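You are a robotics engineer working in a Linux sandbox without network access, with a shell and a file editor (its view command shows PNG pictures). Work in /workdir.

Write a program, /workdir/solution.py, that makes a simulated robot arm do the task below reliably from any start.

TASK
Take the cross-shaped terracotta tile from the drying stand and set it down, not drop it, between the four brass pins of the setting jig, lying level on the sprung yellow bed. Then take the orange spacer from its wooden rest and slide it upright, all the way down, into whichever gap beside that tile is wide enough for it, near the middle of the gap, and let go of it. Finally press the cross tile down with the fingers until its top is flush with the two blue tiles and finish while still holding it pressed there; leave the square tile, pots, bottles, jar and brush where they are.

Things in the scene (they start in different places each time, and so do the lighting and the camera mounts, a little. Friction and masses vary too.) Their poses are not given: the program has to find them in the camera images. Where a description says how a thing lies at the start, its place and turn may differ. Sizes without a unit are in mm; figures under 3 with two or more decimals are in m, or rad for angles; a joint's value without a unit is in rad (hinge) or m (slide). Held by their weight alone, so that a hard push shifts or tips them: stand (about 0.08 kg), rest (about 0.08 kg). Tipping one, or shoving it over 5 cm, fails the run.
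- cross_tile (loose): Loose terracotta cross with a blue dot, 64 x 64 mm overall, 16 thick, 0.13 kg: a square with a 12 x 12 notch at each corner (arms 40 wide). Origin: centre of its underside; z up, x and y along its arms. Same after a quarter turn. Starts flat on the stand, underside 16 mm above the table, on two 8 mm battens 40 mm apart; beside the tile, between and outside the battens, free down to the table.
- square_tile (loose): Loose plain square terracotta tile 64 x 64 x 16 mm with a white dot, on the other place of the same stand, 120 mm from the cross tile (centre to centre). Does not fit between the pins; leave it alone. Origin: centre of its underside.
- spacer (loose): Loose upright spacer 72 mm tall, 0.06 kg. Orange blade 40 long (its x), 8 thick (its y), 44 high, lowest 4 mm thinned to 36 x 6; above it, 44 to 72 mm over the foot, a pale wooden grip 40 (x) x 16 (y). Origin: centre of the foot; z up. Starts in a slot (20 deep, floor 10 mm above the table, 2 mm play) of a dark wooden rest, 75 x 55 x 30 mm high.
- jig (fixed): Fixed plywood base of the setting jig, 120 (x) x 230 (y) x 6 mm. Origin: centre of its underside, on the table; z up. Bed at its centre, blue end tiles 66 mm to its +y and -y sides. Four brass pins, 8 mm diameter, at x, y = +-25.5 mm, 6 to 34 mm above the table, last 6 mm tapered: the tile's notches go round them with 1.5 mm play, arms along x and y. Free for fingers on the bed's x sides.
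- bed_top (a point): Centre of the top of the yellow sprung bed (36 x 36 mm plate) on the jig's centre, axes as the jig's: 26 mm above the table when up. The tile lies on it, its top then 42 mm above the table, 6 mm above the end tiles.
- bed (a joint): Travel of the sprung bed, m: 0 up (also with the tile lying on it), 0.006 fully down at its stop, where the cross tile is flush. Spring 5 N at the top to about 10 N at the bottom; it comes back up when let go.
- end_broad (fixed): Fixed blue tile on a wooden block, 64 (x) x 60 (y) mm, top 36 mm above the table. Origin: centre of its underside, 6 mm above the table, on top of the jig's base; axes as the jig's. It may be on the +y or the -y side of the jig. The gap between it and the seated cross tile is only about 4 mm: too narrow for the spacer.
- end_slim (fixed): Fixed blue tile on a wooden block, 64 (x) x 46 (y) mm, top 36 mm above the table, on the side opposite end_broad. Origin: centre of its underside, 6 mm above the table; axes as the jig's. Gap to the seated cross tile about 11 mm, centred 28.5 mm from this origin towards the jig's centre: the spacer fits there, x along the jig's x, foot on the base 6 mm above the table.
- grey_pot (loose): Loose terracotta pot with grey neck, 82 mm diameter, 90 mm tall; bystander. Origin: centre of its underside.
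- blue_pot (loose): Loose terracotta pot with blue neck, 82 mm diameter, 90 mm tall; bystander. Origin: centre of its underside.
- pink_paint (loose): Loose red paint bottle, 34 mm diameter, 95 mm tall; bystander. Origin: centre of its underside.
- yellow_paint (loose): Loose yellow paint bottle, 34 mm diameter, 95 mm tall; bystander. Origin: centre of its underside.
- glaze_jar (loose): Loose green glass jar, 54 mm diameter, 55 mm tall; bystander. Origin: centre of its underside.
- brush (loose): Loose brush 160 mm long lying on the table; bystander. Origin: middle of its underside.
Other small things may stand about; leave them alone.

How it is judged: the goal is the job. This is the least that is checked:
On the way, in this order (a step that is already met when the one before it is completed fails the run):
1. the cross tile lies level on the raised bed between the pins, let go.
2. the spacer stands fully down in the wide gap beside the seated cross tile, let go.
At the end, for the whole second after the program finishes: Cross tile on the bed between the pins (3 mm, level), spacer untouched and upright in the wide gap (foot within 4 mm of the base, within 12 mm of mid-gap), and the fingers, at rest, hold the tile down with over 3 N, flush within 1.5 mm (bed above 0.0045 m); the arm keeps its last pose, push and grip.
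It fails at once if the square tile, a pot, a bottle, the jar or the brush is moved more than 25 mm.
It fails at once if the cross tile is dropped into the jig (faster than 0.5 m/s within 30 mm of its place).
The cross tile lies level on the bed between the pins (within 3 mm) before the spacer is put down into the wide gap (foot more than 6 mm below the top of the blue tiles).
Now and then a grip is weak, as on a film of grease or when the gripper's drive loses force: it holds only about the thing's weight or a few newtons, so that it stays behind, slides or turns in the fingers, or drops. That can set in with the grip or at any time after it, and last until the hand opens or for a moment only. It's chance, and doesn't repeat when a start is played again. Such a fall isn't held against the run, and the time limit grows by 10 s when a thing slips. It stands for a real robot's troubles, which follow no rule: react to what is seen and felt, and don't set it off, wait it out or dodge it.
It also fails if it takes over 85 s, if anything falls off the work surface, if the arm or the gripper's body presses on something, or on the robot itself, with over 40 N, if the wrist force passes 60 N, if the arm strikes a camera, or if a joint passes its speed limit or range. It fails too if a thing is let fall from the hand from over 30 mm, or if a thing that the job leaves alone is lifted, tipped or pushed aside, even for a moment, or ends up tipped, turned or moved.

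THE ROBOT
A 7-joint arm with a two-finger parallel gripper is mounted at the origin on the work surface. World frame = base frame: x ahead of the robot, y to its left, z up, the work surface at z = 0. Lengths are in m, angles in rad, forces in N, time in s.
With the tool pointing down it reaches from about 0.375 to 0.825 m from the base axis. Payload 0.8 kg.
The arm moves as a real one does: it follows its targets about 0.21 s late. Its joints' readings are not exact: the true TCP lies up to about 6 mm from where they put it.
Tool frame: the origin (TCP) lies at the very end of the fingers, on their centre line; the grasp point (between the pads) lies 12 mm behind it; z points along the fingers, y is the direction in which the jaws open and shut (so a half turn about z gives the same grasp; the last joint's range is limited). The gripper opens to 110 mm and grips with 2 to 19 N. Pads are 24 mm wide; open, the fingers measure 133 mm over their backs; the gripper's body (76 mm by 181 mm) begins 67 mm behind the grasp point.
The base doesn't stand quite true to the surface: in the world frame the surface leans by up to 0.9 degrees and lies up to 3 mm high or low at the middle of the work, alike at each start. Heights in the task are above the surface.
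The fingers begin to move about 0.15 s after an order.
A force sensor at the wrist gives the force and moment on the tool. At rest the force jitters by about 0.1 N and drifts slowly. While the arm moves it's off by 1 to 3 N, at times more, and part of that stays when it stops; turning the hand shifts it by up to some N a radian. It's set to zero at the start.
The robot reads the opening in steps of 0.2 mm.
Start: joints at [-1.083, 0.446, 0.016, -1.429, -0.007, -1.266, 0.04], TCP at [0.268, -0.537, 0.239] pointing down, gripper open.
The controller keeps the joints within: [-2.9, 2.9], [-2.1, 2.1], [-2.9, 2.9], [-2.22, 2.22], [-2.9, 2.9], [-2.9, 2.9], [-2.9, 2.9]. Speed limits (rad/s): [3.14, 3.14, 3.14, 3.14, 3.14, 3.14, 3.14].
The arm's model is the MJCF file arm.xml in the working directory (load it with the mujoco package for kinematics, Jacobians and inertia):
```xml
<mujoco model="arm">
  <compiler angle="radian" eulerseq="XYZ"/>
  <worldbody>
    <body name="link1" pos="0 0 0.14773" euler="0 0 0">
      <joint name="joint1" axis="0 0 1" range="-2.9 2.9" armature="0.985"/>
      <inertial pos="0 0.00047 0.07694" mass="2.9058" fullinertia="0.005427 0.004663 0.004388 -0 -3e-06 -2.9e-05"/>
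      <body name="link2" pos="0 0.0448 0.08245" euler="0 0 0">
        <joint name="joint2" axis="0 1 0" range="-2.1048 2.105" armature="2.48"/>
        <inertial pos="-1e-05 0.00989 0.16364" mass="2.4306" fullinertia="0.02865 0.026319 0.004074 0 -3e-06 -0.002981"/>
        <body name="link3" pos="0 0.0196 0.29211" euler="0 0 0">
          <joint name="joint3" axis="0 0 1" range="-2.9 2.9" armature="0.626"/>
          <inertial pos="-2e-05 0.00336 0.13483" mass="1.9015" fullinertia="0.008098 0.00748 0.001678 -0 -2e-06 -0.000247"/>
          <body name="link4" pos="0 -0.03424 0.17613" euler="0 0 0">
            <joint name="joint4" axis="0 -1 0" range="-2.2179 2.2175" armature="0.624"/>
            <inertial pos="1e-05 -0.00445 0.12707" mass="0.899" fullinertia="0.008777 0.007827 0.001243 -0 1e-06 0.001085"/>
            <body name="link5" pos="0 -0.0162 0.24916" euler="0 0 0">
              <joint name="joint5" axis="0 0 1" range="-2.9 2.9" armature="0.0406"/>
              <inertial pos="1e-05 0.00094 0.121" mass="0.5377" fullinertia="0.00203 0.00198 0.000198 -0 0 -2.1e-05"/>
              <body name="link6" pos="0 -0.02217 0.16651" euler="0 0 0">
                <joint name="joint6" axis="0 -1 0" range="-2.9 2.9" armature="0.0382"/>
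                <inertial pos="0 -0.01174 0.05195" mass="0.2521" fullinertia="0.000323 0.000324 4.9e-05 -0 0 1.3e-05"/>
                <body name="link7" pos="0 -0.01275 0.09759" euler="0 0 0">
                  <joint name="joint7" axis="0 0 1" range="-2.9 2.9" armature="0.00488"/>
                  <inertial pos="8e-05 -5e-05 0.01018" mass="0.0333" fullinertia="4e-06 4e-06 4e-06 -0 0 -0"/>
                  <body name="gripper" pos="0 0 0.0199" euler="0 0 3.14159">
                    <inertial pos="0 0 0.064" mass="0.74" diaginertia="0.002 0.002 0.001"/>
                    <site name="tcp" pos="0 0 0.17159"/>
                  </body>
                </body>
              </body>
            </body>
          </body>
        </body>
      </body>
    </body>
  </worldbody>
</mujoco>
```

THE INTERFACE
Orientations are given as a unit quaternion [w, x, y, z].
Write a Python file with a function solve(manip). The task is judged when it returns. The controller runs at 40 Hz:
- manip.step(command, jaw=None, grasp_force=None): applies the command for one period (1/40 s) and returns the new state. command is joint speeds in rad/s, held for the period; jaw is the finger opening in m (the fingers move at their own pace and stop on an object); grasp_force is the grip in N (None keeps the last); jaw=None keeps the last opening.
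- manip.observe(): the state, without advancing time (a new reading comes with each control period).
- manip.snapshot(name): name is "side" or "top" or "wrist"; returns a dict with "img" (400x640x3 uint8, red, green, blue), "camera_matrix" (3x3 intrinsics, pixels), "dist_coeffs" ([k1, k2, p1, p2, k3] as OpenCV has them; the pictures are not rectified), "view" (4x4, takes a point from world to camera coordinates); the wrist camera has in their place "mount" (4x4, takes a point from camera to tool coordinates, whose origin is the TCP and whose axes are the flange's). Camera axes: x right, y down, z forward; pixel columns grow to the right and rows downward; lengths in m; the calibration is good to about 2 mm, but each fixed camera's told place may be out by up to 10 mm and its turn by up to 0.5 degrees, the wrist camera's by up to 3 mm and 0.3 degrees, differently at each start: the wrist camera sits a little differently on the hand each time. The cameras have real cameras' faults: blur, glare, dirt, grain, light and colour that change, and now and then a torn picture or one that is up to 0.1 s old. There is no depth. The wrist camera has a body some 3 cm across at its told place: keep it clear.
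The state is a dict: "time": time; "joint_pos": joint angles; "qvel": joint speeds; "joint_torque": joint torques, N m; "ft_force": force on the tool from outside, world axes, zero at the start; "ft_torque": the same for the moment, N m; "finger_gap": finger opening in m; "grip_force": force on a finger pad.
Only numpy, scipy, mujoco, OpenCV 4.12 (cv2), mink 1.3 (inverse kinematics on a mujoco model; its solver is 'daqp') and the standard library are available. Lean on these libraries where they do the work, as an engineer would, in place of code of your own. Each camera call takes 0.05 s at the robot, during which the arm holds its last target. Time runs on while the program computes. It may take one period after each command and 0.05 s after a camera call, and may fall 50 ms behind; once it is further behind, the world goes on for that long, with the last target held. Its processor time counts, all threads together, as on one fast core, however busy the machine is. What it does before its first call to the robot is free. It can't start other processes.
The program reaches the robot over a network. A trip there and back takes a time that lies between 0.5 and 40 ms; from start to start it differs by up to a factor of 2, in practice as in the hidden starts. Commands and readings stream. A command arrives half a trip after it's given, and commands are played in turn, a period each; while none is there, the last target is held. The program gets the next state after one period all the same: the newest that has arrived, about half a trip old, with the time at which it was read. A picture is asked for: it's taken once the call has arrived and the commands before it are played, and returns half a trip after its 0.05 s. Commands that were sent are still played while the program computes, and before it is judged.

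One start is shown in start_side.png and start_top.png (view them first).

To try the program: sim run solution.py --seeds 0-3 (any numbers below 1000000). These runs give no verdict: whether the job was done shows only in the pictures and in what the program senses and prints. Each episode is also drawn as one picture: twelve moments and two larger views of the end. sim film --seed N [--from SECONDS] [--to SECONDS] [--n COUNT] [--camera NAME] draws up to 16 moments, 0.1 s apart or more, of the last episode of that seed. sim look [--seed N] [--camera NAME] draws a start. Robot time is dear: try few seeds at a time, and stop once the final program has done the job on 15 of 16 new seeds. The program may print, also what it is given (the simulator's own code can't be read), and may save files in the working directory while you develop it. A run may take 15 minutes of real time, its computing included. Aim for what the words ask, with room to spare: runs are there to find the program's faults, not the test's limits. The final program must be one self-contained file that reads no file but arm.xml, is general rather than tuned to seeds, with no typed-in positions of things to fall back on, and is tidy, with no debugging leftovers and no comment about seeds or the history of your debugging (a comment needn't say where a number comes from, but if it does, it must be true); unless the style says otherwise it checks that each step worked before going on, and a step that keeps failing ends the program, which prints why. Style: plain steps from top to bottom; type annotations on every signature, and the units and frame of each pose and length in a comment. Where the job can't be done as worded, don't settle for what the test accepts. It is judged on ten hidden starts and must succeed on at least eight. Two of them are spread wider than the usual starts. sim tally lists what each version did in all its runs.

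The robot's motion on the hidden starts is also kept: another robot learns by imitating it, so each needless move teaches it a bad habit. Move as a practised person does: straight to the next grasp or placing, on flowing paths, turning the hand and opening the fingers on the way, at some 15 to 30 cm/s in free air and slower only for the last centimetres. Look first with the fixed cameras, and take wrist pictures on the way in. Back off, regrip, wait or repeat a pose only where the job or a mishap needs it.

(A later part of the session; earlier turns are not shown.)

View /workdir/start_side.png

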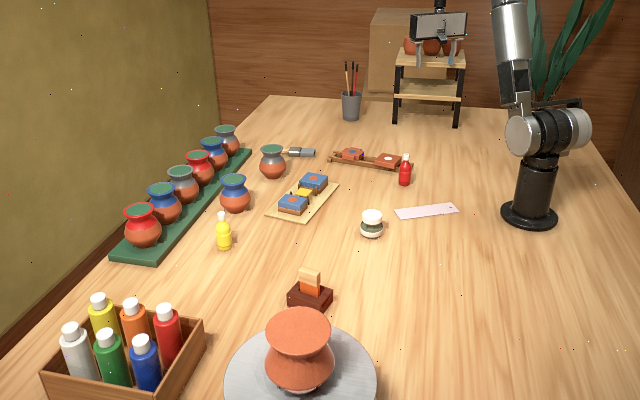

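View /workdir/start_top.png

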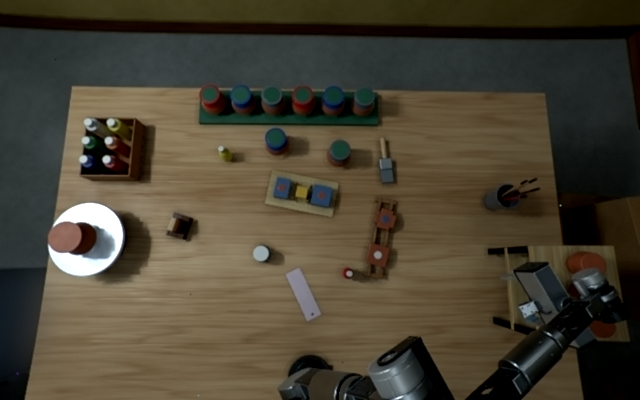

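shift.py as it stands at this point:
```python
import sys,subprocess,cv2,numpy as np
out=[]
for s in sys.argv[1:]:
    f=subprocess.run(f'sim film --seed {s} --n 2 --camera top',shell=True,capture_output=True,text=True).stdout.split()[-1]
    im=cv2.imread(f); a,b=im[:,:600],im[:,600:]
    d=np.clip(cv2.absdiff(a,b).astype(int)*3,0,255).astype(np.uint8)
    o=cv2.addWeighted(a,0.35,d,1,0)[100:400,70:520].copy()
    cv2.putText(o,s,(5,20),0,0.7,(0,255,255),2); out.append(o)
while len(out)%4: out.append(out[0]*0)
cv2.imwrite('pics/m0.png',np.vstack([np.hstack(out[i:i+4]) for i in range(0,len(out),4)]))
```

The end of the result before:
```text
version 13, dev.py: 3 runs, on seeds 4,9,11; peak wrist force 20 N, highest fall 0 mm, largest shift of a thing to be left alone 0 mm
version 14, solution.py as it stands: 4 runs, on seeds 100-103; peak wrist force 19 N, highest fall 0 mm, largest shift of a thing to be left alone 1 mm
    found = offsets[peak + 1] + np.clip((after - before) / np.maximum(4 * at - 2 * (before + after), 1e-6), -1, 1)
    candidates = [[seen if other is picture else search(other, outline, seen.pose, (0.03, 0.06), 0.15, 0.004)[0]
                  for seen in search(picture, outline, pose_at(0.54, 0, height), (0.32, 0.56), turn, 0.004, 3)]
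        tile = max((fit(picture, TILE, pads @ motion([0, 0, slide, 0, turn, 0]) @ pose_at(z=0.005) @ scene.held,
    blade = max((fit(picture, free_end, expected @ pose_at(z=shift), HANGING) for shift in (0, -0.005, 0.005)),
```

```bash
cd /workdir && sim run solution.py --seeds 104-109 | grep -v -e printed: -e drawn; sim tally solution.py | tail -1
```

```text
seed 104: ran (18.37 s, 0.37 s of it while the program computed)
  peaks (forces smoothed over 0.04 s; joint_speed as a share of its limit): {'wrist_N': 16.72, 'joint_speed': 0.38}
    Done: the tile is held flush and the spacer stands in the wide gap.
seed 105: ran (18.08 s, 0.36 s of it while the program computed)
  peaks (forces smoothed over 0.04 s; joint_speed as a share of its limit): {'wrist_N': 19.98, 'joint_speed': 0.55}
    Done: the tile is held flush and the spacer stands in the wide gap.
seed 106: ran (18.69 s, 0.38 s of it while the program computed)
  peaks (forces smoothed over 0.04 s; joint_speed as a share of its limit): {'wrist_N': 15.81, 'joint_speed': 0.36}
    Done: the tile is held flush and the spacer stands in the wide gap.
seed 107: ran (18.51 s, 0.41 s of it while the program computed)
  peaks (forces smoothed over 0.04 s; joint_speed as a share of its limit): {'wrist_N': 16.37, 'joint_speed': 0.34}
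    Done: the tile is held flush and the spacer stands in the wide gap.
seed 108: ran (17.52 s, 0.39 s of it while the program computed)
  peaks (forces smoothed over 0.04 s; joint_speed as a share of its limit): {'wrist_N': 16.12, 'joint_speed': 0.4}
    Done: the tile is held flush and the spacer stands in the wide gap.
seed 109: ran (19.02 s, 0.4 s of it while the program computed)
  peaks (forces smoothed over 0.04 s; joint_speed as a share of its limit): {'wrist_N': 19.42, 'joint_speed': 0.4}
    Done: the tile is held flush and the spacer stands in the wide gap.
6 run
version 14, solution.py as it stands: 10 runs, on seeds 100-109; peak wrist force 20 N, highest fall 0 mm, largest shift of a thing to be left alone 1 mm
```

```bash
cd /workdir && sim run solution.py --seeds 110-115 | grep -v -e printed: -e drawn; sim tally solution.py | tail -1
python - <<'P'
import cv2,glob,numpy as np
out=[]
for s in range(100,116):
    im=cv2.imread(glob.glob(f'/workdir/pics/film_*_{s}.png')[0])[675:,:600][170:360,150:470]
    im=cv2.resize(im,None,fx=1.5,fy=1.5,interpolation=cv2.INTER_CUBIC); cv2.putText(im,str(s),(5,22),0,.7,(0,255,255),2); out.append(im)
cv2.imwrite('/workdir/pics/m1.png',np.vstack([np.hstack(out[i:i+4]) for i in range(0,16,4)]))
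P
python shift.py $(seq 100 115)
```

View /workdir/pics/m1.png

View /workdir/pics/m0.png

```text
seed 110: ran (19.45 s, 0.29 s of it while the program computed)
  peaks (forces smoothed over 0.04 s; joint_speed as a share of its limit): {'wrist_N': 18.91, 'joint_speed': 0.53}
    Done: the tile is held flush and the spacer stands in the wide gap.
seed 111: ran (18.59 s, 0.33 s of it while the program computed)
  peaks (forces smoothed over 0.04 s; joint_speed as a share of its limit): {'wrist_N': 21.3, 'joint_speed': 0.34}
    Done: the tile is held flush and the spacer stands in the wide gap.
seed 112: ran (18.41 s, 0.38 s of it while the program computed)
  peaks (forces smoothed over 0.04 s; joint_speed as a share of its limit): {'wrist_N': 14.5, 'joint_speed': 0.4}
    Done: the tile is held flush and the spacer stands in the wide gap.
seed 113: ran (18.82 s, 0.34 s of it while the program computed)
  peaks (forces smoothed over 0.04 s; joint_speed as a share of its limit): {'wrist_N': 18.86, 'joint_speed': 0.29}
    Done: the tile is held flush and the spacer stands in the wide gap.
seed 114: ran (18.7 s, 0.3 s of it while the program computed)
  peaks (forces smoothed over 0.04 s; joint_speed as a share of its limit): {'wrist_N': 16.1, 'joint_speed': 0.47}
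    Done: the tile is held flush and the spacer stands in the wide gap.
seed 115: ran (19.17 s, 0.37 s of it while the program computed)
  peaks (forces smoothed over 0.04 s; joint_speed as a share of its limit): {'wrist_N': 18.49, 'joint_speed': 0.36}
    Done: the tile is held flush and the spacer stands in the wide gap.
6 run
version 14, solution.py as it stands: 16 runs, on seeds 100-115; peak wrist force 21 N, highest fall 0 mm, largest shift of a thing to be left alone 2 mm
```

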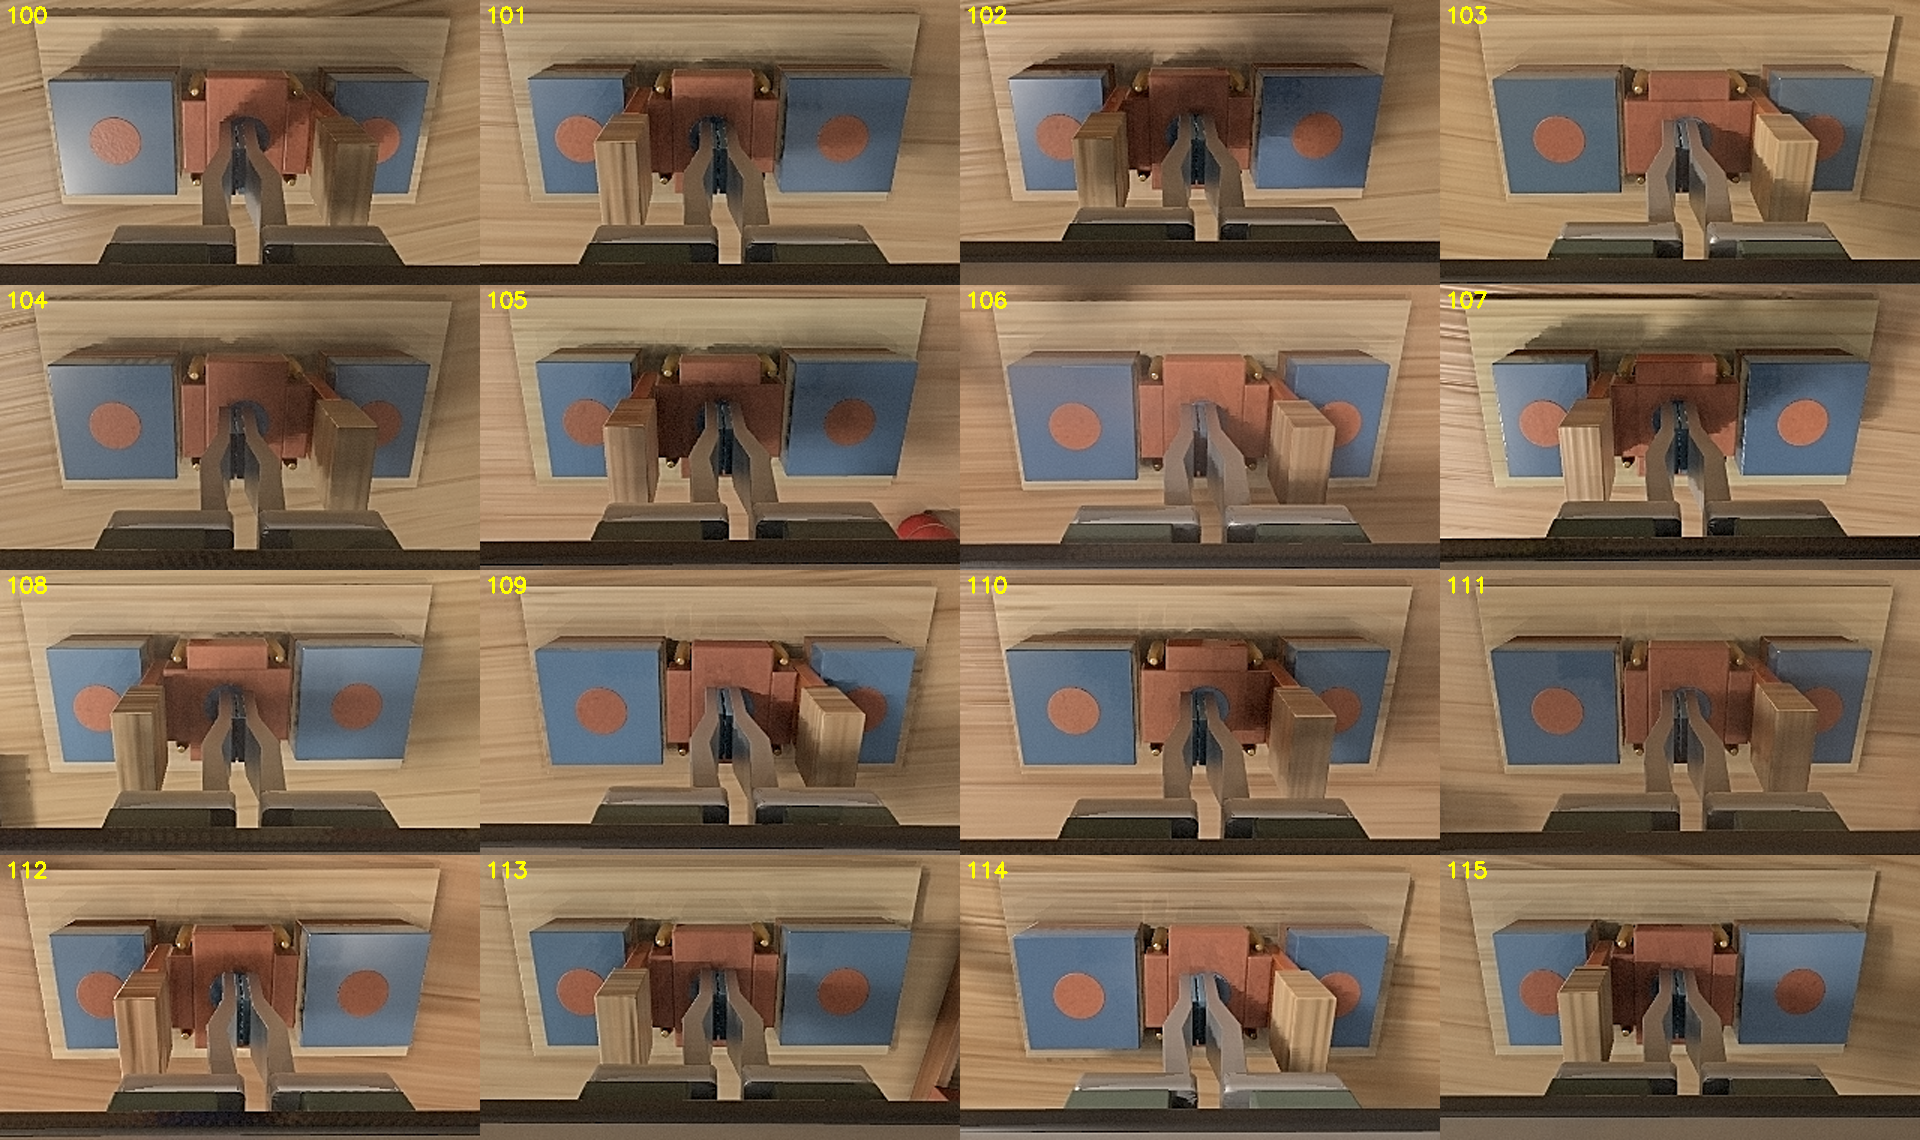

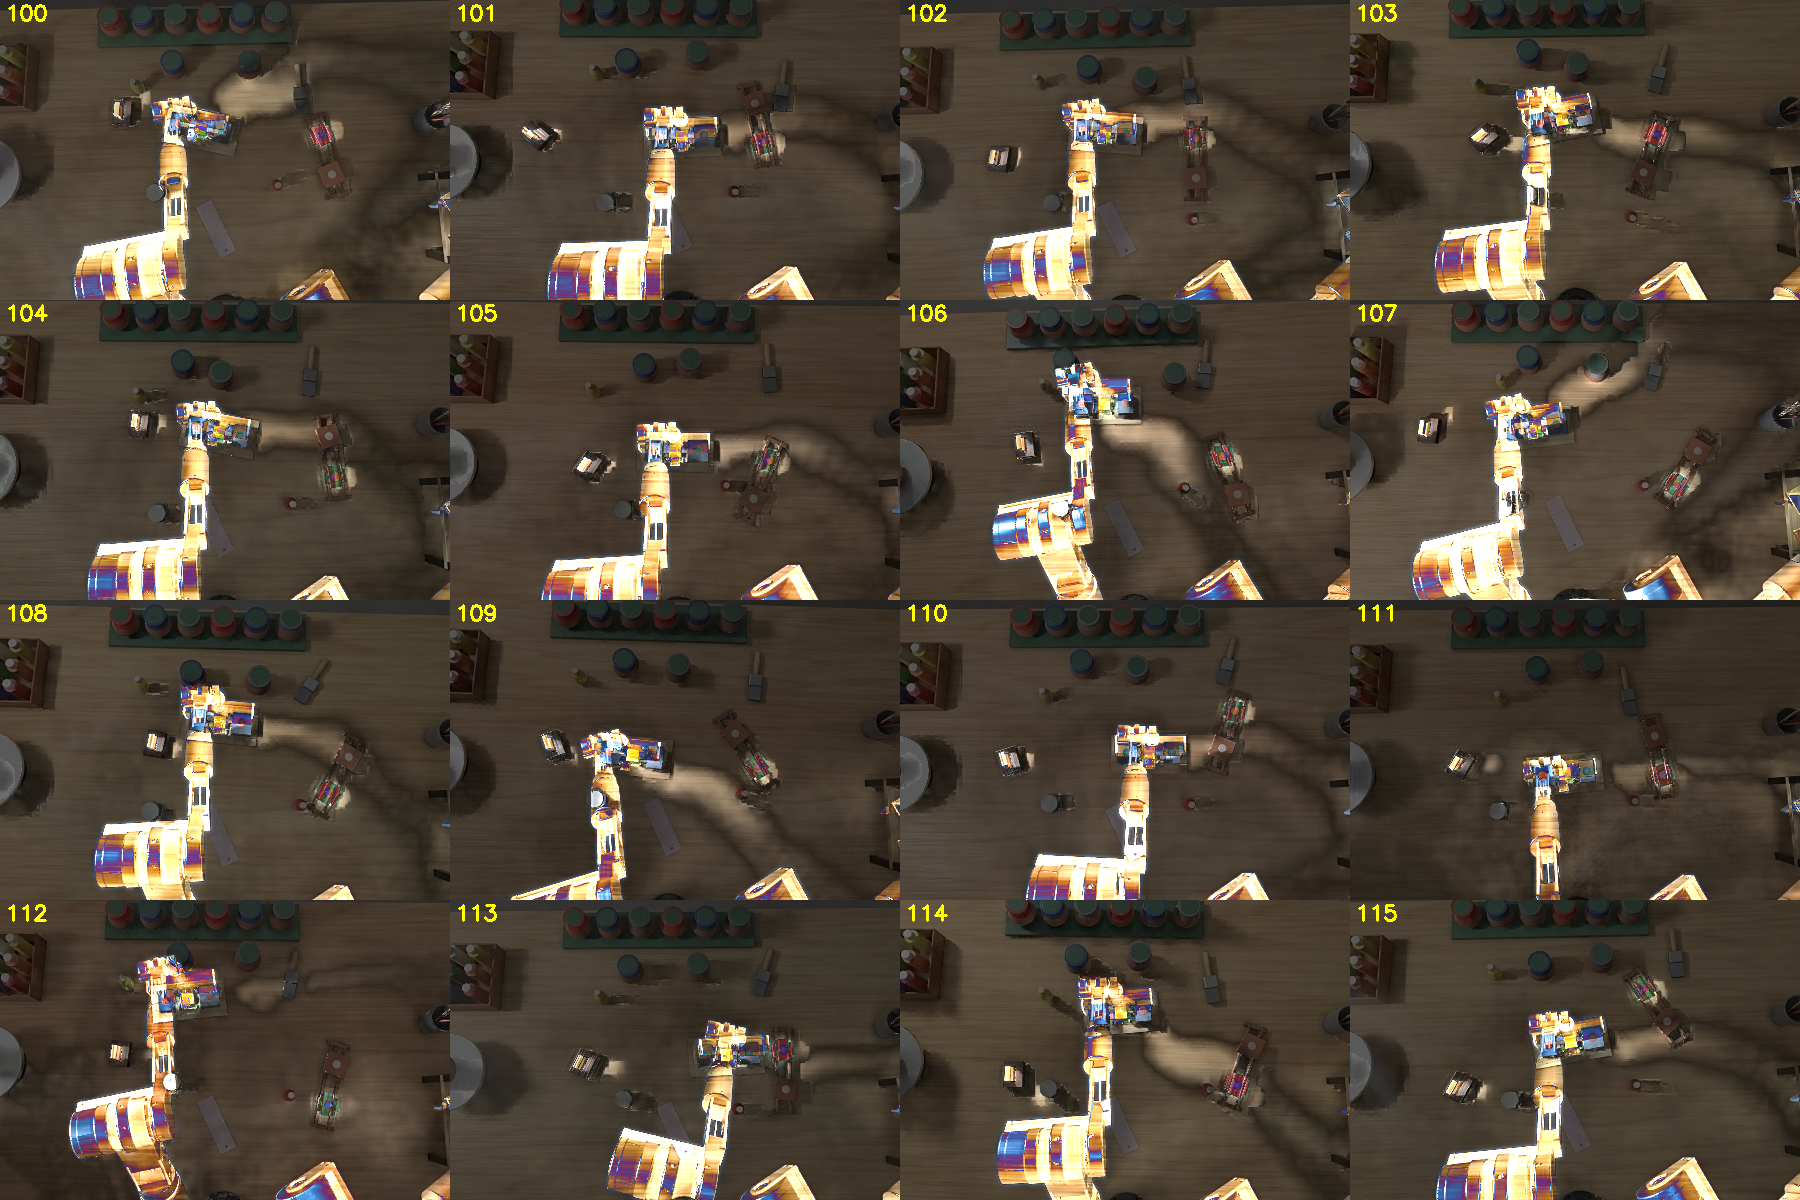

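```bash
cd /workdir && python - <<'P'
import subprocess,cv2,numpy as np
f=subprocess.run('sim film --seed 112 --n 2 --camera top',shell=True,capture_output=True,text=True).stdout.split()[-1]
im=cv2.imread(f); a,b=im[:,:600],im[:,600:]
c=lambda x:cv2.resize(x[140:230,160:270],None,fx=6,fy=6,interpolation=cv2.INTER_CUBIC)
cv2.imwrite('pics/m0.png',np.hstack([c(a),c(b)]))
P
sim tally solution.py | tail -1
```

View /workdir/pics/m0.png

```text
version 14, solution.py as it stands: 16 runs, on seeds 100-115; peak wrist force 21 N, highest fall 0 mm, largest shift of a thing to be left alone 2 mm
```

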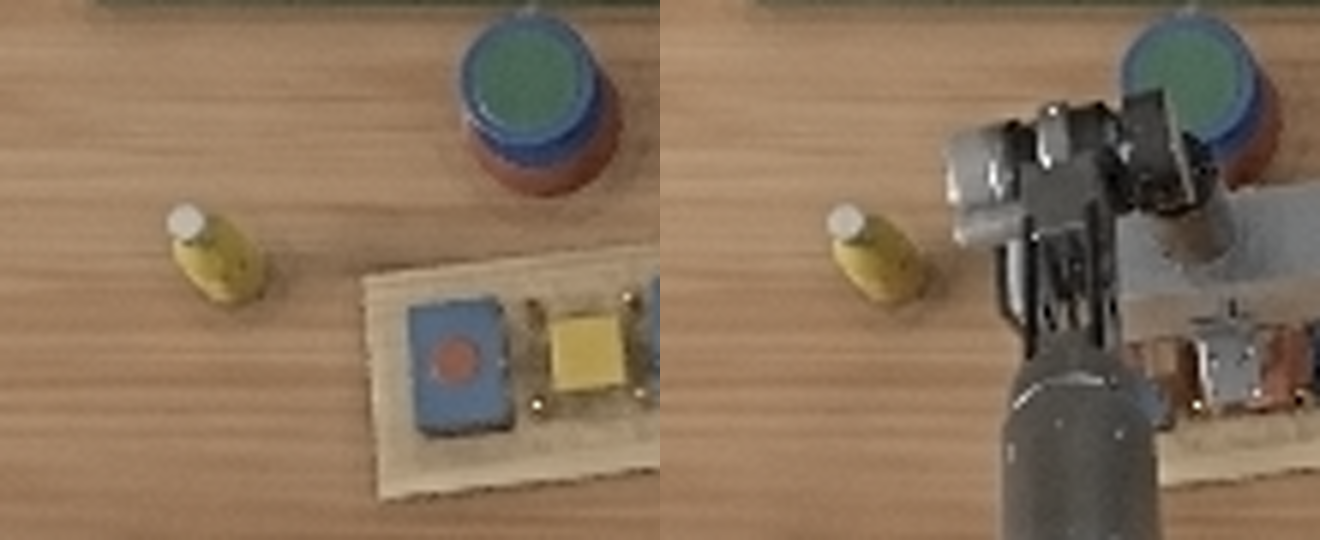

